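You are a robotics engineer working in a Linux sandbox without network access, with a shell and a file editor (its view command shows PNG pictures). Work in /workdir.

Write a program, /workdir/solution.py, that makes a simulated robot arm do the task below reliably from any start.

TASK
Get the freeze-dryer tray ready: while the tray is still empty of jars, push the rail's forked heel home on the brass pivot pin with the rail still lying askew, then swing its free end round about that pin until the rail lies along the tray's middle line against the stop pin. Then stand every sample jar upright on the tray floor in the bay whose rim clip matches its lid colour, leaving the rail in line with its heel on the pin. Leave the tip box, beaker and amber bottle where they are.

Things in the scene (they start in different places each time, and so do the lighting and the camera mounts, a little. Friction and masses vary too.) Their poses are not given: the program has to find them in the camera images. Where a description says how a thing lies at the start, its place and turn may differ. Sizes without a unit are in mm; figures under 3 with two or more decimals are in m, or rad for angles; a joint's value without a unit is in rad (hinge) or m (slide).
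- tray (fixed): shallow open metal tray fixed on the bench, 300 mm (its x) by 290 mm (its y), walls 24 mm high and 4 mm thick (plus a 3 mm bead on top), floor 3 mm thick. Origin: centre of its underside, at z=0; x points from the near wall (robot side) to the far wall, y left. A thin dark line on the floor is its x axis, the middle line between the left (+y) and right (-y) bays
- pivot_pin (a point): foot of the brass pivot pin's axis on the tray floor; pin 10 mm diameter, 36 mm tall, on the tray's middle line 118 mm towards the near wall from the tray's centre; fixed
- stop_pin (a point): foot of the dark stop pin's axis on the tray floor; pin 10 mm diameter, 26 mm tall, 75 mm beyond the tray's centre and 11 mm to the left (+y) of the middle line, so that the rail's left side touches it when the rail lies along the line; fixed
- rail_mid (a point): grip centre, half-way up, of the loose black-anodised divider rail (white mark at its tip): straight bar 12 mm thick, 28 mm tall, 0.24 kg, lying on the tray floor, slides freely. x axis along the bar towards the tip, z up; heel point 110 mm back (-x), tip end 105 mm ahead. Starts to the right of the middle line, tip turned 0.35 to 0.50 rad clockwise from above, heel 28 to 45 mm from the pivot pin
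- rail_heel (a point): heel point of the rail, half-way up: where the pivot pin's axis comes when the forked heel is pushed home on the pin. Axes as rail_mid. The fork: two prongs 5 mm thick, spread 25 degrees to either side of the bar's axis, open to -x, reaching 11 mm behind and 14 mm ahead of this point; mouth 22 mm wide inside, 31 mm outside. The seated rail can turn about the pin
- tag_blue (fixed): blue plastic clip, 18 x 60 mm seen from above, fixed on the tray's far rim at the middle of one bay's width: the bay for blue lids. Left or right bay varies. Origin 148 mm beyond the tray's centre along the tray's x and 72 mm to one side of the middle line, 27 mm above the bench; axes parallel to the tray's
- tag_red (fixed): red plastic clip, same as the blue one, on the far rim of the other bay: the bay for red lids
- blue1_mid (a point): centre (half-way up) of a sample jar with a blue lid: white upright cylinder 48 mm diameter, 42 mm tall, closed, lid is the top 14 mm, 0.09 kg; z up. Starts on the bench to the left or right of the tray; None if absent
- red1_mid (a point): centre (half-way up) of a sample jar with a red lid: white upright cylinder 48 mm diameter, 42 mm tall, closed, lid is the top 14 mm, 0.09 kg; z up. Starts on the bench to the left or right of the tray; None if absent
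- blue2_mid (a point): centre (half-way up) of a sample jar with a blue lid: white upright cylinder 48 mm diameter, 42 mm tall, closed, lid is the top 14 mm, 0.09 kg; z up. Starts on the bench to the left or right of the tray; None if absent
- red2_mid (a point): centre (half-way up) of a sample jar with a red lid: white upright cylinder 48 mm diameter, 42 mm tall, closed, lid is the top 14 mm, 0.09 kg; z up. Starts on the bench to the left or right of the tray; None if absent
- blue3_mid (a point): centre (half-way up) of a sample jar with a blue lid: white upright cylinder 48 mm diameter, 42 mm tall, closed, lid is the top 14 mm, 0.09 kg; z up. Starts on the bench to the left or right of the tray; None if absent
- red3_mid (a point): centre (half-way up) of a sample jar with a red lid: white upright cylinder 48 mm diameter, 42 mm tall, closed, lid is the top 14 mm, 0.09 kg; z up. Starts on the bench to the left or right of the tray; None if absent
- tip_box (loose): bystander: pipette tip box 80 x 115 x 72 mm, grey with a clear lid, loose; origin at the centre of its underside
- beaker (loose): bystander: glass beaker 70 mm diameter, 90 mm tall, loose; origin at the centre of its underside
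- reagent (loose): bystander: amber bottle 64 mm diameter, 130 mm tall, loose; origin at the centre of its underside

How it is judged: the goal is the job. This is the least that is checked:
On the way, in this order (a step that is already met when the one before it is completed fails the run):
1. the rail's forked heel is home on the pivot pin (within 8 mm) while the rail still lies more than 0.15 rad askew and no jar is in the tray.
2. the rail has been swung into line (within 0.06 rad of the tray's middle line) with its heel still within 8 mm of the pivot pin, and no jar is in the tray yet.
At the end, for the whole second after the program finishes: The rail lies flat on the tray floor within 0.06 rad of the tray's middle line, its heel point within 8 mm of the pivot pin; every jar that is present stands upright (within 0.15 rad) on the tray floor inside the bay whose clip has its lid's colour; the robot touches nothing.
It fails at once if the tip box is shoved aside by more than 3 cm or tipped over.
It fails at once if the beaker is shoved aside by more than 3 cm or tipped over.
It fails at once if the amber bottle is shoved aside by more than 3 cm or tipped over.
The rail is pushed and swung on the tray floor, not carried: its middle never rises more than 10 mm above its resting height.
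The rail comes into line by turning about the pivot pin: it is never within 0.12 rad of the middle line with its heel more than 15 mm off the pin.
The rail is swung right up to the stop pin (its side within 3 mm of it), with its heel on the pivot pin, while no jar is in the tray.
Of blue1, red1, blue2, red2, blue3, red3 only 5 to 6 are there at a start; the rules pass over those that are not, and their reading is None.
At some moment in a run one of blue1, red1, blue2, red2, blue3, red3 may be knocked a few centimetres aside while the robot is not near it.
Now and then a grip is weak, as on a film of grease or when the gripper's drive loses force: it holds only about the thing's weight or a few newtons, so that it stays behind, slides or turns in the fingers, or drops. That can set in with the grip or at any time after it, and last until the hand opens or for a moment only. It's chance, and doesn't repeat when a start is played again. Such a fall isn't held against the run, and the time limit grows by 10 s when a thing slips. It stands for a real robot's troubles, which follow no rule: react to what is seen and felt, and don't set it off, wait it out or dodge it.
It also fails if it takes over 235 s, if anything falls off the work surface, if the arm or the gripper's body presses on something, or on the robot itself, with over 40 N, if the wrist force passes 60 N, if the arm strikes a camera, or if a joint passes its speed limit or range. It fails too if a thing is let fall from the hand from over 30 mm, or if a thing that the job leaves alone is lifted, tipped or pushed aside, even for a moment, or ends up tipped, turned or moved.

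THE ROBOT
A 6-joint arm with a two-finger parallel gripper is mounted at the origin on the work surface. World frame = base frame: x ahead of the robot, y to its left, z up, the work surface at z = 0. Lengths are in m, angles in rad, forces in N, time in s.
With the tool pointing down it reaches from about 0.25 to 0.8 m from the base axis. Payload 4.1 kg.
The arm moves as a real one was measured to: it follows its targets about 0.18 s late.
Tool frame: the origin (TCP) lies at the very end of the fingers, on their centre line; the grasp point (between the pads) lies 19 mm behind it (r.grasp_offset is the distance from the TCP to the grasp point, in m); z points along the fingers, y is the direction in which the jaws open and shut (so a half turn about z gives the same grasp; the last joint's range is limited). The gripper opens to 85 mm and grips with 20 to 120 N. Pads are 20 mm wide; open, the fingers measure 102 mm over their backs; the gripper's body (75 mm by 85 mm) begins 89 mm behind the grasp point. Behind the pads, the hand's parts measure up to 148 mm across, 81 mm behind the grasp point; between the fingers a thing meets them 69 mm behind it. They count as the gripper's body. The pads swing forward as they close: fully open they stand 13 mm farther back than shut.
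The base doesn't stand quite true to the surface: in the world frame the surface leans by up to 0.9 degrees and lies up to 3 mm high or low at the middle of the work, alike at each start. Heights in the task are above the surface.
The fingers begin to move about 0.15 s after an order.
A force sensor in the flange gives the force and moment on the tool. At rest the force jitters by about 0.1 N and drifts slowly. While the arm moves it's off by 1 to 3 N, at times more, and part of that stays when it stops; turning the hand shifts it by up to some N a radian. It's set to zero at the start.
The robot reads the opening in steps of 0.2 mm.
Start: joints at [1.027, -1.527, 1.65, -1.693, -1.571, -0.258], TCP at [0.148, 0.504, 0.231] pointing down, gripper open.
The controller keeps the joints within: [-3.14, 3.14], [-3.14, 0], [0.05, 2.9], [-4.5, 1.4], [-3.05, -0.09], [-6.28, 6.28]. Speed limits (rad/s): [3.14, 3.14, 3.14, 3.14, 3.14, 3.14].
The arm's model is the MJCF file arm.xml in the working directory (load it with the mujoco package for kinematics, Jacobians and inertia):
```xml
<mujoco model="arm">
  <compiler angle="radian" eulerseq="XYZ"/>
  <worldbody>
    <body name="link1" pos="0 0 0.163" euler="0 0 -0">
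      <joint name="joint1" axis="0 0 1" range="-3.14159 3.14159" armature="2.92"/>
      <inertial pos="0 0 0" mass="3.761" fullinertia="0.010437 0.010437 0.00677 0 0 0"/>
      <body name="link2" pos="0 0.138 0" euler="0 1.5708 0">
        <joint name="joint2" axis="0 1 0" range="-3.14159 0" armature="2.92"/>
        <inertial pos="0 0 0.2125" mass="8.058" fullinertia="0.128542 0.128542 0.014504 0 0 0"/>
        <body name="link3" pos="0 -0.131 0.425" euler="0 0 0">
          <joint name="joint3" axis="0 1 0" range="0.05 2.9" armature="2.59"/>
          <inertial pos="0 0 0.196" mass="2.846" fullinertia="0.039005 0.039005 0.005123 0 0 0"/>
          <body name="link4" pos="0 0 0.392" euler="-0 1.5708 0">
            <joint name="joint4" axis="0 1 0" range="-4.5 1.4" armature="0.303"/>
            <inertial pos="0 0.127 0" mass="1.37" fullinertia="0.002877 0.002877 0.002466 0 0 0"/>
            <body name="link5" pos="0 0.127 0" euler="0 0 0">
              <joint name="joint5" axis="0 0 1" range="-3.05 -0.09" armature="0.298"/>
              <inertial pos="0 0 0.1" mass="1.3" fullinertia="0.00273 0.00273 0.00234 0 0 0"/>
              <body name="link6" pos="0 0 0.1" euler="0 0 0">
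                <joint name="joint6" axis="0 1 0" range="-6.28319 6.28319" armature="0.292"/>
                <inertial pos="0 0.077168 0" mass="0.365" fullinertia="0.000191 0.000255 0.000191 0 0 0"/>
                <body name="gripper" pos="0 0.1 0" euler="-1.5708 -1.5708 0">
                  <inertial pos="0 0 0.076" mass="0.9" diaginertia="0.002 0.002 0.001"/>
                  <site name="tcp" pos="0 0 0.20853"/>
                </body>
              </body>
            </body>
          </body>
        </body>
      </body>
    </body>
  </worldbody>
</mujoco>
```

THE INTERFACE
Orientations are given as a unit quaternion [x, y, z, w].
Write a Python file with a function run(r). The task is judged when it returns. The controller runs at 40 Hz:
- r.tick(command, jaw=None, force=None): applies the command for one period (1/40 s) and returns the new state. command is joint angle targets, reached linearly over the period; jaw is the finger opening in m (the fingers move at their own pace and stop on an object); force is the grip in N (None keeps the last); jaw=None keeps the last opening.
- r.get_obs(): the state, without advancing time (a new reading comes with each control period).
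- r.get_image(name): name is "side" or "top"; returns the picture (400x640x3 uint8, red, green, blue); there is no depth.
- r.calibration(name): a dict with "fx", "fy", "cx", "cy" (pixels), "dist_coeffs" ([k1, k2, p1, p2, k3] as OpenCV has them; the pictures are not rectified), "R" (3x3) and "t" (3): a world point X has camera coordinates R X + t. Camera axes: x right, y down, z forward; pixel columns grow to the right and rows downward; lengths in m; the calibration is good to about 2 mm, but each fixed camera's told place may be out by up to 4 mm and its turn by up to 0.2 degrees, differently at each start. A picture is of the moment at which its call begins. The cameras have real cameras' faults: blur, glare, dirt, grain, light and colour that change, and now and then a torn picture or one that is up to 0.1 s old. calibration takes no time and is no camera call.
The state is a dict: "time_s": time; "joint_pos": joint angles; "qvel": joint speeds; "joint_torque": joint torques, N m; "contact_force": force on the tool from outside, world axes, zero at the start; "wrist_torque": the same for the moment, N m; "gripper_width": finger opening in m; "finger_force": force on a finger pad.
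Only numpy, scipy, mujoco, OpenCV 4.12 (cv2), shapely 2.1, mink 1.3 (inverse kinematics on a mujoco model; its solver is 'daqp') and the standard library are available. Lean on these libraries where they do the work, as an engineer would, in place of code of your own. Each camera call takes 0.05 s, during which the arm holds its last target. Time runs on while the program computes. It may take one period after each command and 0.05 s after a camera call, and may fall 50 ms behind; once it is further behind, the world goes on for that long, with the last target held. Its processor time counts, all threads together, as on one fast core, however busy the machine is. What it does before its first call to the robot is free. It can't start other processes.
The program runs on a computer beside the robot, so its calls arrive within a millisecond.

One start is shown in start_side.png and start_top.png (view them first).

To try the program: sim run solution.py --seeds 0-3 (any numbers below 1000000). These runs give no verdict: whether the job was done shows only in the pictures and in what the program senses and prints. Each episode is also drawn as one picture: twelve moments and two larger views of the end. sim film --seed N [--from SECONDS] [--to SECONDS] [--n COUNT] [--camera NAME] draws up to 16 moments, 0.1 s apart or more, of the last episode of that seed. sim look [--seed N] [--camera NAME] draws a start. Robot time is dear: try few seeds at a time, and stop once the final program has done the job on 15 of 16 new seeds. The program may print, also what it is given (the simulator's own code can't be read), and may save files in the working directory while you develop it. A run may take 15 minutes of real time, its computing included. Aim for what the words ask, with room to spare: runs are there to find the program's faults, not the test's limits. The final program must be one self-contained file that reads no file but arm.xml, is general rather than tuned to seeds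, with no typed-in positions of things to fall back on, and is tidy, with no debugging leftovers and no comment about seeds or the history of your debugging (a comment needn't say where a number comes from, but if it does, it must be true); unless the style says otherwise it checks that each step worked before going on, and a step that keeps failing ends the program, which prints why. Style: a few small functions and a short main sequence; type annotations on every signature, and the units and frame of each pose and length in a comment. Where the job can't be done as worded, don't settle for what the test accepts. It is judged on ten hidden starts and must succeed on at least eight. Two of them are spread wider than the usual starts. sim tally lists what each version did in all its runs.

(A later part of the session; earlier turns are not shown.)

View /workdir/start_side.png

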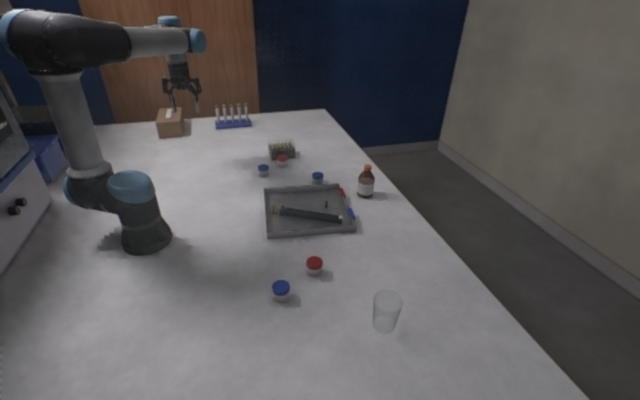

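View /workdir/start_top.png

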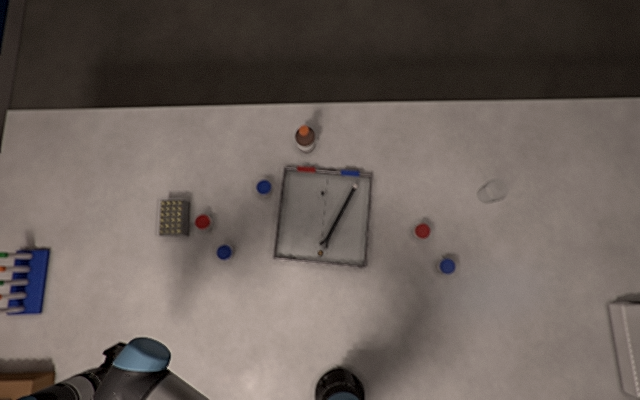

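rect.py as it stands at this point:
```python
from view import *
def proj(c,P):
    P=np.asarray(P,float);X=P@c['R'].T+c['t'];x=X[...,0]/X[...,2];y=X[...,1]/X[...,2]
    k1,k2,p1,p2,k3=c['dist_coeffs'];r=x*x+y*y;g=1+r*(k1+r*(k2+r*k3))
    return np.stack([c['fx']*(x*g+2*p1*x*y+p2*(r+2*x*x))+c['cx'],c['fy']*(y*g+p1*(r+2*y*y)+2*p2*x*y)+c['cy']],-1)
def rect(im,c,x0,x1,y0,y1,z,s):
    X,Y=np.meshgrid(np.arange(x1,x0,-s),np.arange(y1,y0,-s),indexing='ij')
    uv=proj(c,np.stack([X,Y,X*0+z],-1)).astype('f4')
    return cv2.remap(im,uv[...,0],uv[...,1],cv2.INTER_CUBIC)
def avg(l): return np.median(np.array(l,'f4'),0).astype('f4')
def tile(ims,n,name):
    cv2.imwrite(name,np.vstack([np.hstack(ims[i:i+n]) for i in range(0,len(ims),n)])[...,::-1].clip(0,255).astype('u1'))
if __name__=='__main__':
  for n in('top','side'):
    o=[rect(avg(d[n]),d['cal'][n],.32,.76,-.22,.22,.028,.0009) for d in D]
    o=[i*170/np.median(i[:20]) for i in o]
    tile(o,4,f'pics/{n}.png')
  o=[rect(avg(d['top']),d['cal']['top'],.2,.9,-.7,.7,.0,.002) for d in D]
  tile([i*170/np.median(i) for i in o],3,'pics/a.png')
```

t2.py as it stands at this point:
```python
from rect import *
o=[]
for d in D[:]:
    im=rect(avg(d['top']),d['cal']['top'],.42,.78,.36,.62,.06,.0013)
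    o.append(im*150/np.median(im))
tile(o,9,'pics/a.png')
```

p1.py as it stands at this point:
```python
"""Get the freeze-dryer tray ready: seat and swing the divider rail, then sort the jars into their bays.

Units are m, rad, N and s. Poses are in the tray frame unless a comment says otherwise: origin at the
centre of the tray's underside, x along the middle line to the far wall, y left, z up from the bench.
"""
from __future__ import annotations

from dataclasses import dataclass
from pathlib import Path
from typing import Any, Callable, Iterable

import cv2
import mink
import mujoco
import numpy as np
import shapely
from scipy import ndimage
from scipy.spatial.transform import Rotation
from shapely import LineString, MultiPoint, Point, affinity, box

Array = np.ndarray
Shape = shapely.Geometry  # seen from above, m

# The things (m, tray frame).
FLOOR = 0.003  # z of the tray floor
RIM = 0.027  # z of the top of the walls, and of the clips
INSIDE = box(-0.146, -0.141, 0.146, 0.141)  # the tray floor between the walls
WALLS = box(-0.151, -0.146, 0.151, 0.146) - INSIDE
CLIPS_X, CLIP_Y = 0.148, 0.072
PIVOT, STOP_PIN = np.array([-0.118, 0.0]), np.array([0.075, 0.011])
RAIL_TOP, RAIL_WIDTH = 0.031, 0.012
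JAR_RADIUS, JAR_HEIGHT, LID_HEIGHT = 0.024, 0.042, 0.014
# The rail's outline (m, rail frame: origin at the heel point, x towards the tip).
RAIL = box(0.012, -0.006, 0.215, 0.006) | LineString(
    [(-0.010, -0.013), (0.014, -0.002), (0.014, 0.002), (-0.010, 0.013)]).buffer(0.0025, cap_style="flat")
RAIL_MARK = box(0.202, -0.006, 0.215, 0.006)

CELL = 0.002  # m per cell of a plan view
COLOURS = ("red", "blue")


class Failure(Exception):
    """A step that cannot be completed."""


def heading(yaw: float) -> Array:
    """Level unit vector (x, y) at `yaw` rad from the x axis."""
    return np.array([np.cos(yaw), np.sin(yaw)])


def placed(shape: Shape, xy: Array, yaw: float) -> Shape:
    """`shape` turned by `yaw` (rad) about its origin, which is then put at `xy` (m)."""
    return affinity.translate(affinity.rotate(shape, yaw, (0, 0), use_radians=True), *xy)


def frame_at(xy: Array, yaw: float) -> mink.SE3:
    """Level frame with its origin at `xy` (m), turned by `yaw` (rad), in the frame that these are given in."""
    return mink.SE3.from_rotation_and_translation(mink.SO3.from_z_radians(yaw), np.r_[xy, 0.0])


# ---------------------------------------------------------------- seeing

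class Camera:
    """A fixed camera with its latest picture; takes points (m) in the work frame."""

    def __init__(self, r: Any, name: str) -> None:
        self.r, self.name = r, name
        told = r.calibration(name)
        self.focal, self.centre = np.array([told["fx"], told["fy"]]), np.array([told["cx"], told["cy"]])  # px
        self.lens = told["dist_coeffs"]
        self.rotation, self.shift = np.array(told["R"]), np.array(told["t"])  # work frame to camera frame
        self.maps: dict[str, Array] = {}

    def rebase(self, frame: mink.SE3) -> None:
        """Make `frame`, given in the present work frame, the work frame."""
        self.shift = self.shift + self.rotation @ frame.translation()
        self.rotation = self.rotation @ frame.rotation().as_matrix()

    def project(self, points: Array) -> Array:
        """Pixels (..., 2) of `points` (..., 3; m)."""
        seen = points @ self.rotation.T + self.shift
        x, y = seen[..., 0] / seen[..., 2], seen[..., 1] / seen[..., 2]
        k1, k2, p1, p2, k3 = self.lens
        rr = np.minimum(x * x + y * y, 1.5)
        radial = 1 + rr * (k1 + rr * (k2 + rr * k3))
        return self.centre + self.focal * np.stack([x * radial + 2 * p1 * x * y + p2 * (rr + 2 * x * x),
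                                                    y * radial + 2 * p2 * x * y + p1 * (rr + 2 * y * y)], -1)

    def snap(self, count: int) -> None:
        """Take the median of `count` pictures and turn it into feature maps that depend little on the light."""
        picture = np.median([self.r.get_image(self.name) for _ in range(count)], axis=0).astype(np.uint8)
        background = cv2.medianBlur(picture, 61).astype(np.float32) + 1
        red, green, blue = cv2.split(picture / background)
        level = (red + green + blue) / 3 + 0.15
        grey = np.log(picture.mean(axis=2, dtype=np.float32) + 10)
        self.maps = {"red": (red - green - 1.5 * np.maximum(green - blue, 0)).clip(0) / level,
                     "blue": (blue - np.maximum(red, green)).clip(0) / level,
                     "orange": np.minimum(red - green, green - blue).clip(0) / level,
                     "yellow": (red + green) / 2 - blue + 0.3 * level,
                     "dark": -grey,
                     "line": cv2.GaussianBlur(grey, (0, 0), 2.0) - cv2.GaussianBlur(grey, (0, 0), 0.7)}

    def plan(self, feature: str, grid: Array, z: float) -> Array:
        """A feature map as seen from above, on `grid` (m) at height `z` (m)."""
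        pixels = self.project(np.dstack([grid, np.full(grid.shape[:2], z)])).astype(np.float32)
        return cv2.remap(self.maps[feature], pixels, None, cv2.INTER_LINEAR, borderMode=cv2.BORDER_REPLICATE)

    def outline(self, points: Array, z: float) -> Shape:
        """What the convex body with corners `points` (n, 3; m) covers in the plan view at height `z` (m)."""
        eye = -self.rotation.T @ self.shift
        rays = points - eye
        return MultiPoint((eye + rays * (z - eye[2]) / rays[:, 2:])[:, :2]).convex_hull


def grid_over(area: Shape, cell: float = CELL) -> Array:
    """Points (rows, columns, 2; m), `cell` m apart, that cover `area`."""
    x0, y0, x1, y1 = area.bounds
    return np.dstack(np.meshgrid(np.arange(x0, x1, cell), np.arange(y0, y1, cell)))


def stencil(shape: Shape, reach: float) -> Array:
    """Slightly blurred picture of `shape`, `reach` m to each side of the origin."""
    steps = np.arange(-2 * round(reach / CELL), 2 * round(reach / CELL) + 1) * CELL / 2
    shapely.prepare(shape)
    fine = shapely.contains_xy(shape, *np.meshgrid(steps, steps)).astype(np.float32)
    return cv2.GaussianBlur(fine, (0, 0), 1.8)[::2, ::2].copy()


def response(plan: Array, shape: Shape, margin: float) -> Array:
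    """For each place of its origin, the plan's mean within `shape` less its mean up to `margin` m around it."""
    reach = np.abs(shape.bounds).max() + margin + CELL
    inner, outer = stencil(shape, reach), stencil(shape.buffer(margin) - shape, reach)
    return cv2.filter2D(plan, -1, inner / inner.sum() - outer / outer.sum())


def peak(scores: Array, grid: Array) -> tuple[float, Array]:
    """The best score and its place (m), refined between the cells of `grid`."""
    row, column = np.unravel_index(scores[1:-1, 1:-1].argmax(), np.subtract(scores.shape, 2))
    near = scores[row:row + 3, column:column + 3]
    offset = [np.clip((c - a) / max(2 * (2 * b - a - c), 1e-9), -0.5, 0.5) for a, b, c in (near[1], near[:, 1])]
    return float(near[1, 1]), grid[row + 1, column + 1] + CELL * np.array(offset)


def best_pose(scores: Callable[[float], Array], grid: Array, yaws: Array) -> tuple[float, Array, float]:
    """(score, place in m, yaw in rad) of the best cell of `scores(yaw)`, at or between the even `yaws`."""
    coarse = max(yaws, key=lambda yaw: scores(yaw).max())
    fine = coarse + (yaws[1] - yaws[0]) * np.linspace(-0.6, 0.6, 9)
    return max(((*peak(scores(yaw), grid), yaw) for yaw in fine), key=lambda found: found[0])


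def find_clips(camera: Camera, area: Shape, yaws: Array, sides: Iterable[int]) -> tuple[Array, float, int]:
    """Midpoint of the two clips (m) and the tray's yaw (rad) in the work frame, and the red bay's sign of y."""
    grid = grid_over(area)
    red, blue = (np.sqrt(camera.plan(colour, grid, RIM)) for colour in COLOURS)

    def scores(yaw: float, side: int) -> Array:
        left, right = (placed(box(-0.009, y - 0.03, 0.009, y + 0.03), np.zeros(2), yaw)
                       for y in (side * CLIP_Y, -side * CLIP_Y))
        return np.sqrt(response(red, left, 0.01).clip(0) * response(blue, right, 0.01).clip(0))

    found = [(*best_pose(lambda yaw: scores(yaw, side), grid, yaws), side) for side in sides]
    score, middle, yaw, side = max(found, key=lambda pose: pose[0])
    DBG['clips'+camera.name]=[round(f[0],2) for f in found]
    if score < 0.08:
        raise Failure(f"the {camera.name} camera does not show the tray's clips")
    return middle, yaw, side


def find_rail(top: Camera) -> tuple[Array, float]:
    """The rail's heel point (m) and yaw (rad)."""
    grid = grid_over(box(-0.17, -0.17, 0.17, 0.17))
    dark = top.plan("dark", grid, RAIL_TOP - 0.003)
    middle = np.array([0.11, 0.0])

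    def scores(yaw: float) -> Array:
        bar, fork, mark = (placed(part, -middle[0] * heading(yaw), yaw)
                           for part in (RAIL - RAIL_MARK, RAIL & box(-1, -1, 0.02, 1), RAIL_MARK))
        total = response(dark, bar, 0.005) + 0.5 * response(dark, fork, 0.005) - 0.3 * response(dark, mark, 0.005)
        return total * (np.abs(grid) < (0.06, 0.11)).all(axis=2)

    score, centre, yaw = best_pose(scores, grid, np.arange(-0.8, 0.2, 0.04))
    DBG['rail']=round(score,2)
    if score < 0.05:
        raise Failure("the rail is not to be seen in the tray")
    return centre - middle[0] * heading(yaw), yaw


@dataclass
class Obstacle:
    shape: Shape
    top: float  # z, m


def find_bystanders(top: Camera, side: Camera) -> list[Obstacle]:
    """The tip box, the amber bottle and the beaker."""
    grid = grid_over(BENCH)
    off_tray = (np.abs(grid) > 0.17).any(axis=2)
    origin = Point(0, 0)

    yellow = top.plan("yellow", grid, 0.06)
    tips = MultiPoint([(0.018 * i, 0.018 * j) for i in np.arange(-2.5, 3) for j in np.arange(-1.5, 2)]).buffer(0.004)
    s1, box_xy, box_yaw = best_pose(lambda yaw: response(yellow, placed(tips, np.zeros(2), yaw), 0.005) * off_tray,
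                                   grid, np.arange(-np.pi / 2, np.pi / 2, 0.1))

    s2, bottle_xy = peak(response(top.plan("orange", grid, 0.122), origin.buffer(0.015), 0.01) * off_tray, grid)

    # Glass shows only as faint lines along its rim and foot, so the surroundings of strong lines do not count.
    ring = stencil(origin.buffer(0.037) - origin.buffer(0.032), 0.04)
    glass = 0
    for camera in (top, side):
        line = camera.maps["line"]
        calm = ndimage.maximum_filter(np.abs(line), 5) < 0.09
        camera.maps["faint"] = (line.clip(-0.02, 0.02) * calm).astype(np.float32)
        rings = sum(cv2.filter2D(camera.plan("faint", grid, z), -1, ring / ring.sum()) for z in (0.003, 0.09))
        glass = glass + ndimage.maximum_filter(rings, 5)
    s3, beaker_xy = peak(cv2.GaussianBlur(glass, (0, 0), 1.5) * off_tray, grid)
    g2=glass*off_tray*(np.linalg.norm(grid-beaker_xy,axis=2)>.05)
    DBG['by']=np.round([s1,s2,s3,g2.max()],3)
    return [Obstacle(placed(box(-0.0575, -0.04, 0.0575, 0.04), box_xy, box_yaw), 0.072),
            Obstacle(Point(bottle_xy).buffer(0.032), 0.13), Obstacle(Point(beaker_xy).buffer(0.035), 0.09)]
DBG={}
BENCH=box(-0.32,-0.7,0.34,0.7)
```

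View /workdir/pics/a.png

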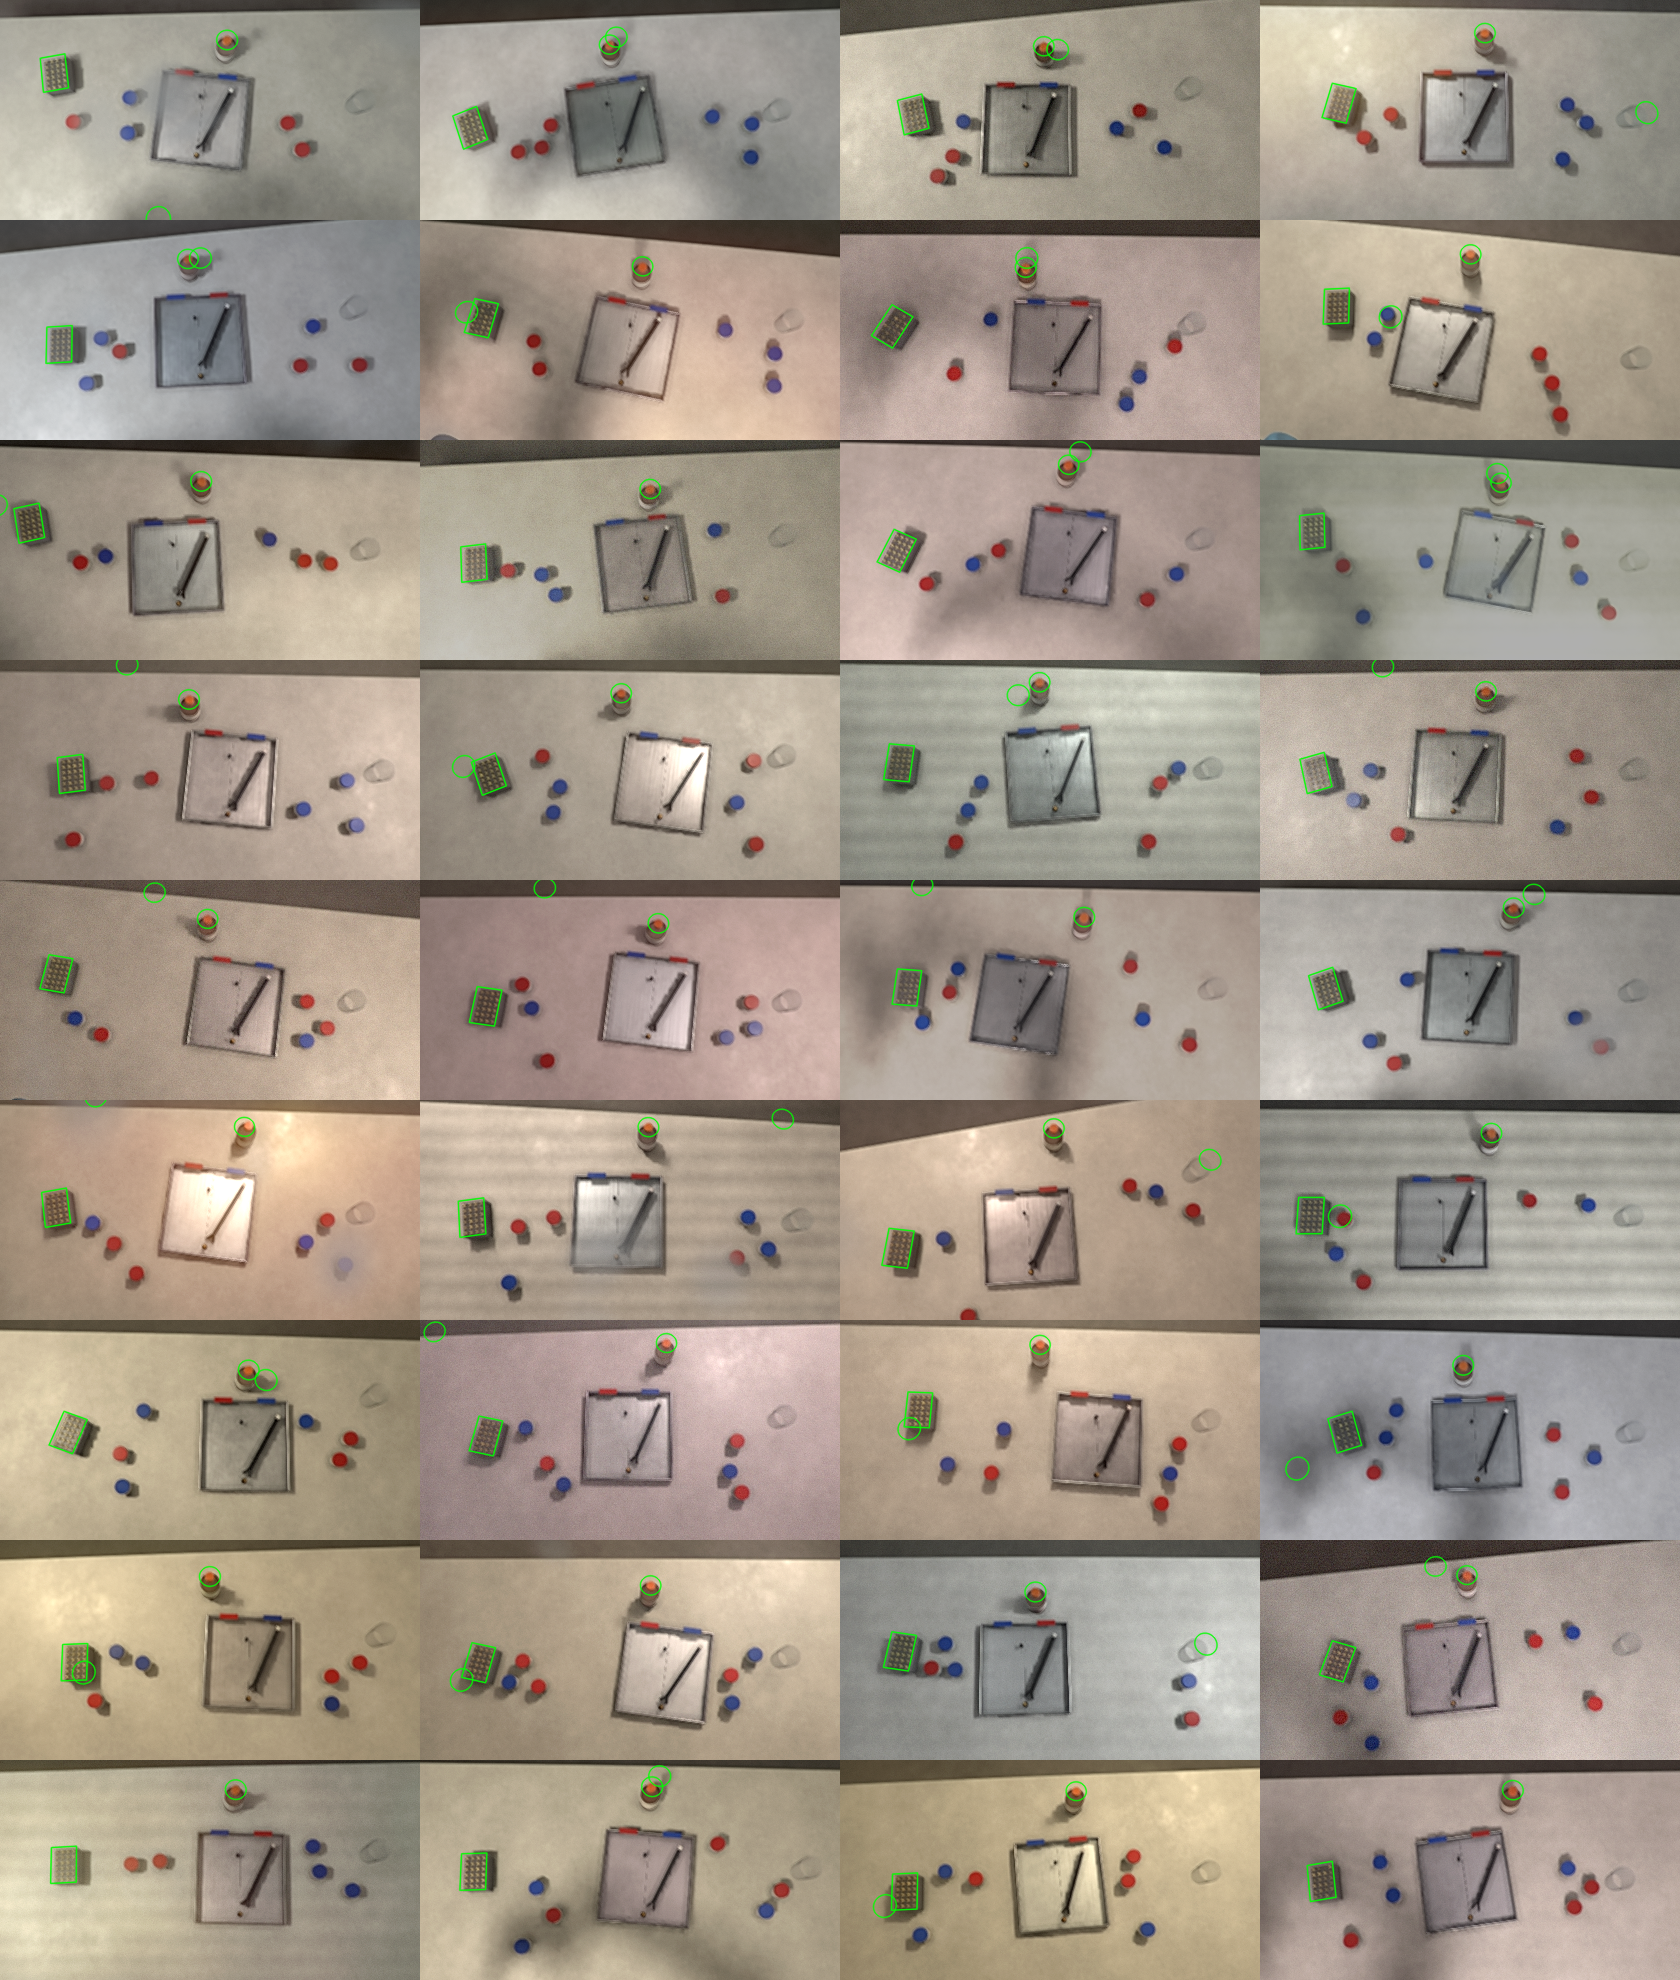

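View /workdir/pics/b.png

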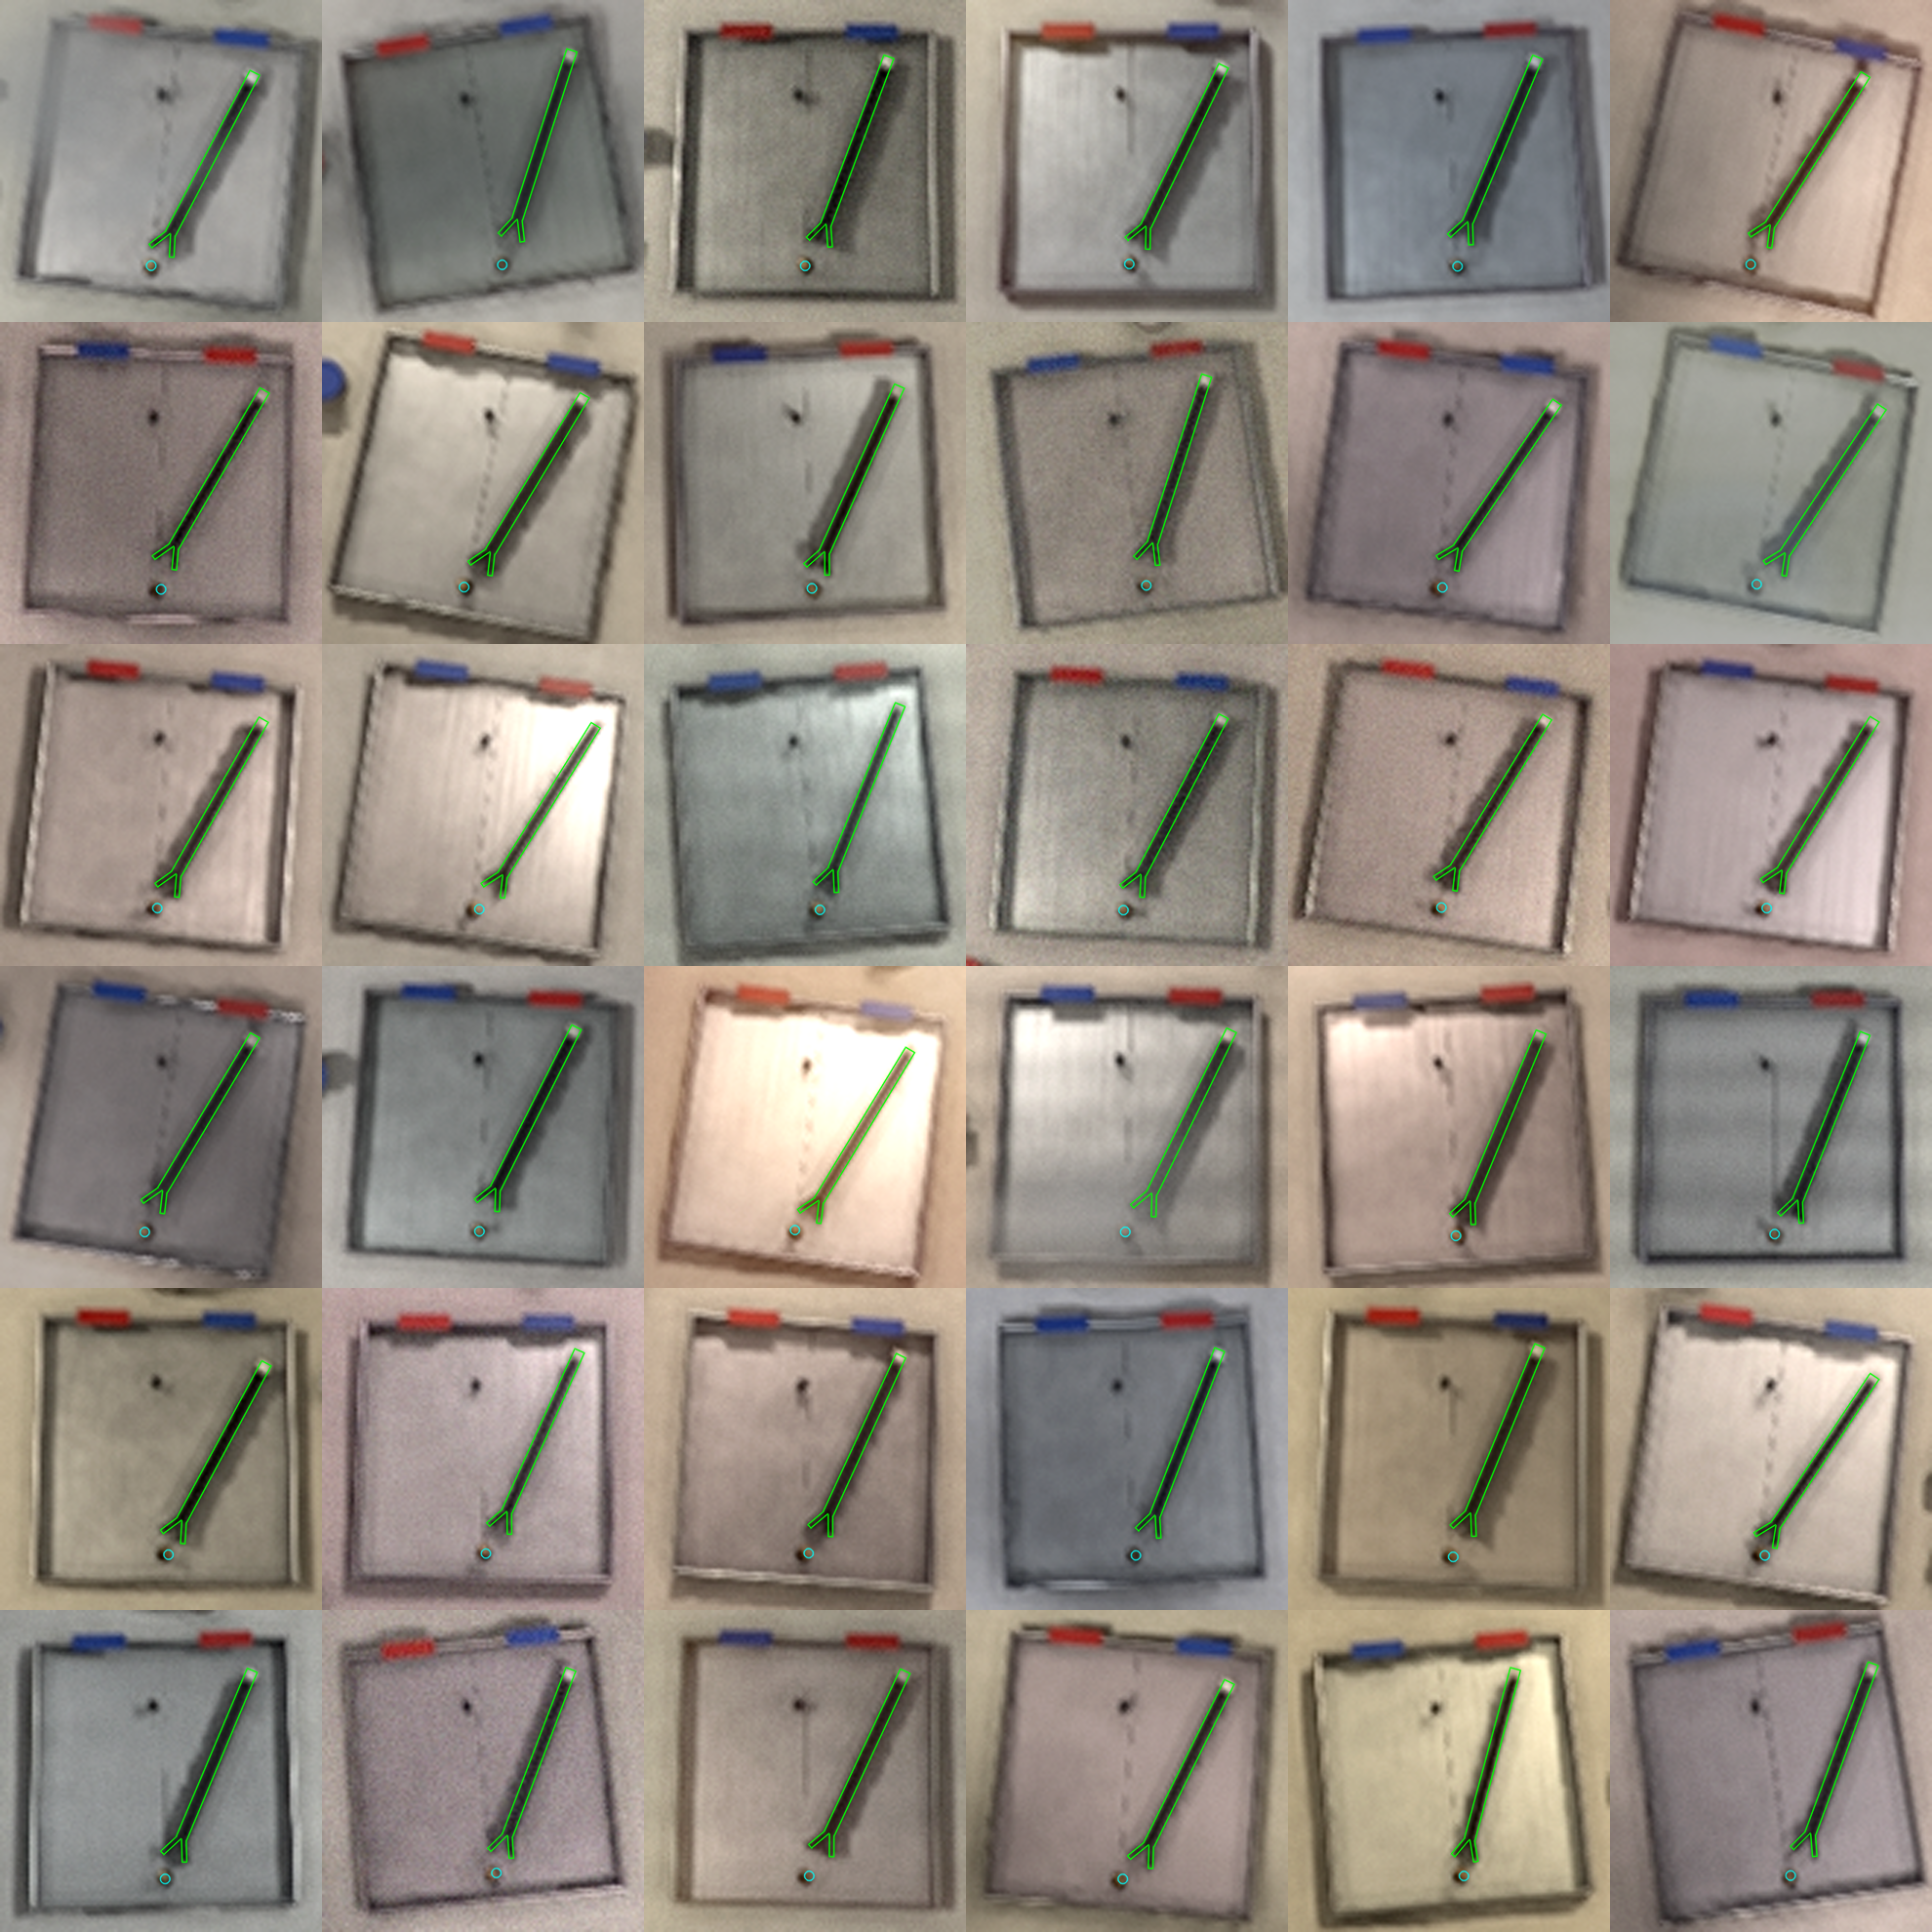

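```bash
cd /workdir; cat > t2.py <<'E'
from rect import *
o=[]
for d in D[:24]:
  for n in ('top','side'):
    im=rect(avg(d[n]),d['cal'][n],.48,.74,-.62,-.32,.045,.0013)
    o.append((im/np.median(im)-.65)*500)
tile(o,8,'pics/a.png')
E
python3 t2.py
```

View /workdir/pics/a.png

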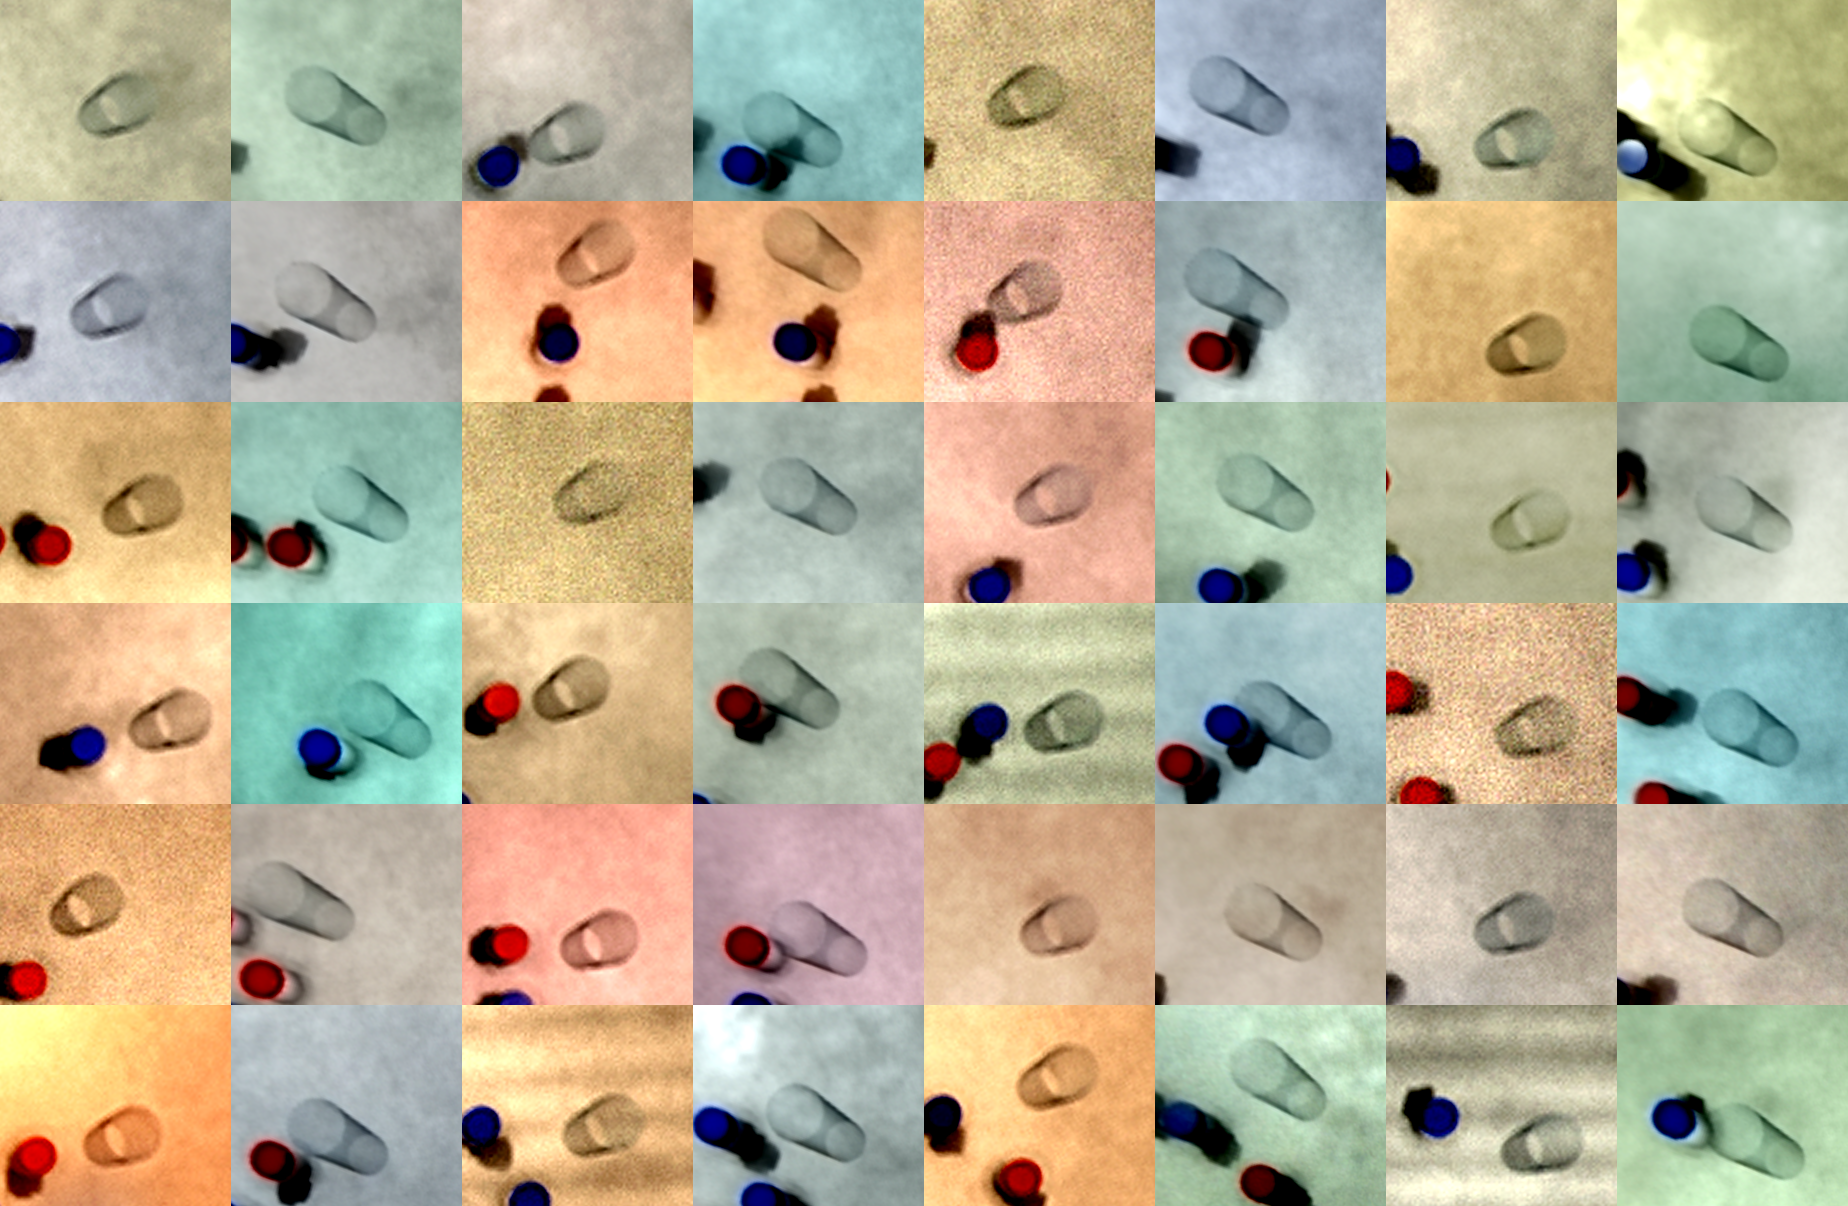

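```bash
cd /workdir; python3 - <<'E'
s=open('p1.py').read()
a=s.index("    # Glass shows only"); b=s.index("    g2=glass")
s=s[:a]+'''    glass = sum(glass_outline(camera, grid) for camera in (top, side))
    s3, beaker_xy = peak(glass * off_tray, grid)
'''+s[b:]
s=s.replace('''def find_bystanders(''','''def glass_outline(camera: Camera, grid: Array) -> Array:
    """For each place on `grid` (m), how much of a beaker's outline shows as a faint step from light to dark."""
    away = grid - camera.eye()[:2]
    away = (away / np.linalg.norm(away, axis=2, keepdims=True)).astype(np.float32)
    total = np.zeros(grid.shape[:2], np.float32)
    for z, facing in ((0.0, -1), (0.03, 0), (0.06, 0), (0.09, 1)):  # the foot, both flanks, the rim
        slope_y, slope_x = np.gradient(cv2.GaussianBlur(camera.plan("dark", grid, z), (0, 0), 1.3))
        faint = ndimage.maximum_filter(np.hypot(slope_x, slope_y), 5) < 0.045
        for angle in np.arange(0, 2 * np.pi, np.pi / 12):
            nx, ny = heading(angle).tolist()
            step = (-nx * slope_x - ny * slope_y).clip(-0.012, 0.012) / 0.012 * faint
            shift = [round(-0.035 * n / CELL) for n in (ny, nx)]
            along = away[..., 0] * nx + away[..., 1] * ny
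            total += np.roll(step, shift, (0, 1)) * (along * facing > 0 if facing else np.abs(along) < 0.2)
    return cv2.GaussianBlur(total, (0, 0), 1.5) / 36


def find_bystanders(''')
s=s.replace('''        eye = -self.rotation.T @ self.shift
''','''        eye = self.eye()
''').replace('''    def project(self''','''    def eye(self) -> Array:
        """Where the camera is (m)."""
        return -self.rotation.T @ self.shift

    def project(self''')
s=s.replace('''"line": cv2.GaussianBlur(grey, (0, 0), 2.0) - cv2.GaussianBlur(grey, (0, 0), 0.7)}''','''"line": np.abs(cv2.GaussianBlur(grey, (0, 0), 2.0) - cv2.GaussianBlur(grey, (0, 0), 0.7))}''')
open('p1.py','w').write(s)
E
python3 off.py p1 | sed 's/.*by/by/'
```

View /workdir/pics/a.png

```text
by': array([0.067, 0.195, 0.741, 0.673])} [1.  0.6 1. ]
by': array([0.068, 0.15 , 1.05 , 1.004])} [1.  0.6 0.9]
by': array([0.053, 0.179, 0.657, 0.618])} [0.9 0.6 0.9]
by': array([0.047, 0.191, 0.653, 0.621])} [1.  0.6 1. ]
by': array([0.058, 0.138, 0.748, 0.61 ])} [1.  0.6 0.9]
by': array([0.064, 0.175, 0.966, 0.921])} [0.9 0.6 0.9]
by': array([0.062, 0.185, 0.672, 0.649])} [1.  0.6 0.9]
by': array([0.056, 0.143, 0.652, 0.603])} [1.  0.6 1. ]
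by': array([0.092, 0.168, 0.611, 0.579])} [0.9 0.6 0.9]
by': array([0.053, 0.144, 0.726, 0.66 ])} [1.  0.6 0.9]
by': array([0.084, 0.164, 0.953, 0.794])} [1.  0.6 0.9]
by': array([0.066, 0.083, 0.971, 0.792])} [0.9 0.6 0.9]
by': array([0.098, 0.179, 0.777, 0.727])} [1.  0.6 0.9]
by': array([0.079, 0.158, 0.643, 0.624])} [0.9 0.6 1. ]
by': array([0.066, 0.142, 0.788, 0.736])} [1.  0.6 0.9]
by': array([0.033, 0.19 , 0.727, 0.717])} [0.9 0.6 0.9]
by': array([0.079, 0.114, 0.789, 0.568])} [1.  0.6 0.9]
by': array([0.082, 0.161, 0.809, 0.804])} [1.  0.6 1. ]
by': array([0.062, 0.161, 0.707, 0.687])} [1.1 0.6 0.9]
by': array([0.066, 0.156, 0.818, 0.702])} [0.9 0.6 1. ]
by': array([0.067, 0.09 , 0.797, 0.794])} [1.  0.6 1. ]
by': array([0.065, 0.215, 0.609, 0.569])} [1.  0.6 0.9]
by': array([0.06 , 0.134, 0.706, 0.69 ])} [1.  0.6 0.9]
by': array([0.103, 0.163, 0.974, 0.71 ])} [0.9 0.6 0.9]
by': array([0.041, 0.213, 0.737, 0.573])} [1.  0.6 1. ]
by': array([0.061, 0.113, 0.885, 0.716])} [1.  0.6 1. ]
by': array([0.065, 0.132, 1.023, 0.655])} [1.  0.6 0.9]
by': array([0.074, 0.194, 1.057, 0.708])} [1.  0.6 1. ]
by': array([0.051, 0.166, 0.744, 0.654])} [1.  0.6 0.9]
by': array([0.08 , 0.129, 0.758, 0.726])} [1.  0.6 1. ]
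by': array([0.102, 0.19 , 0.755, 0.618])} [1.  0.6 0.9]
by': array([0.095, 0.13 , 0.936, 0.9  ])} [1.  0.6 1. ]
by': array([0.035, 0.199, 0.716, 0.685])} [1.  0.6 1. ]
by': array([0.08 , 0.153, 0.931, 0.859])} [1.  0.6 1. ]
by': array([0.073, 0.155, 0.898, 0.725])} [1.  0.6 0.9]
by': array([0.071, 0.144, 0.949, 0.743])} [1.  0.6 1. ]
```

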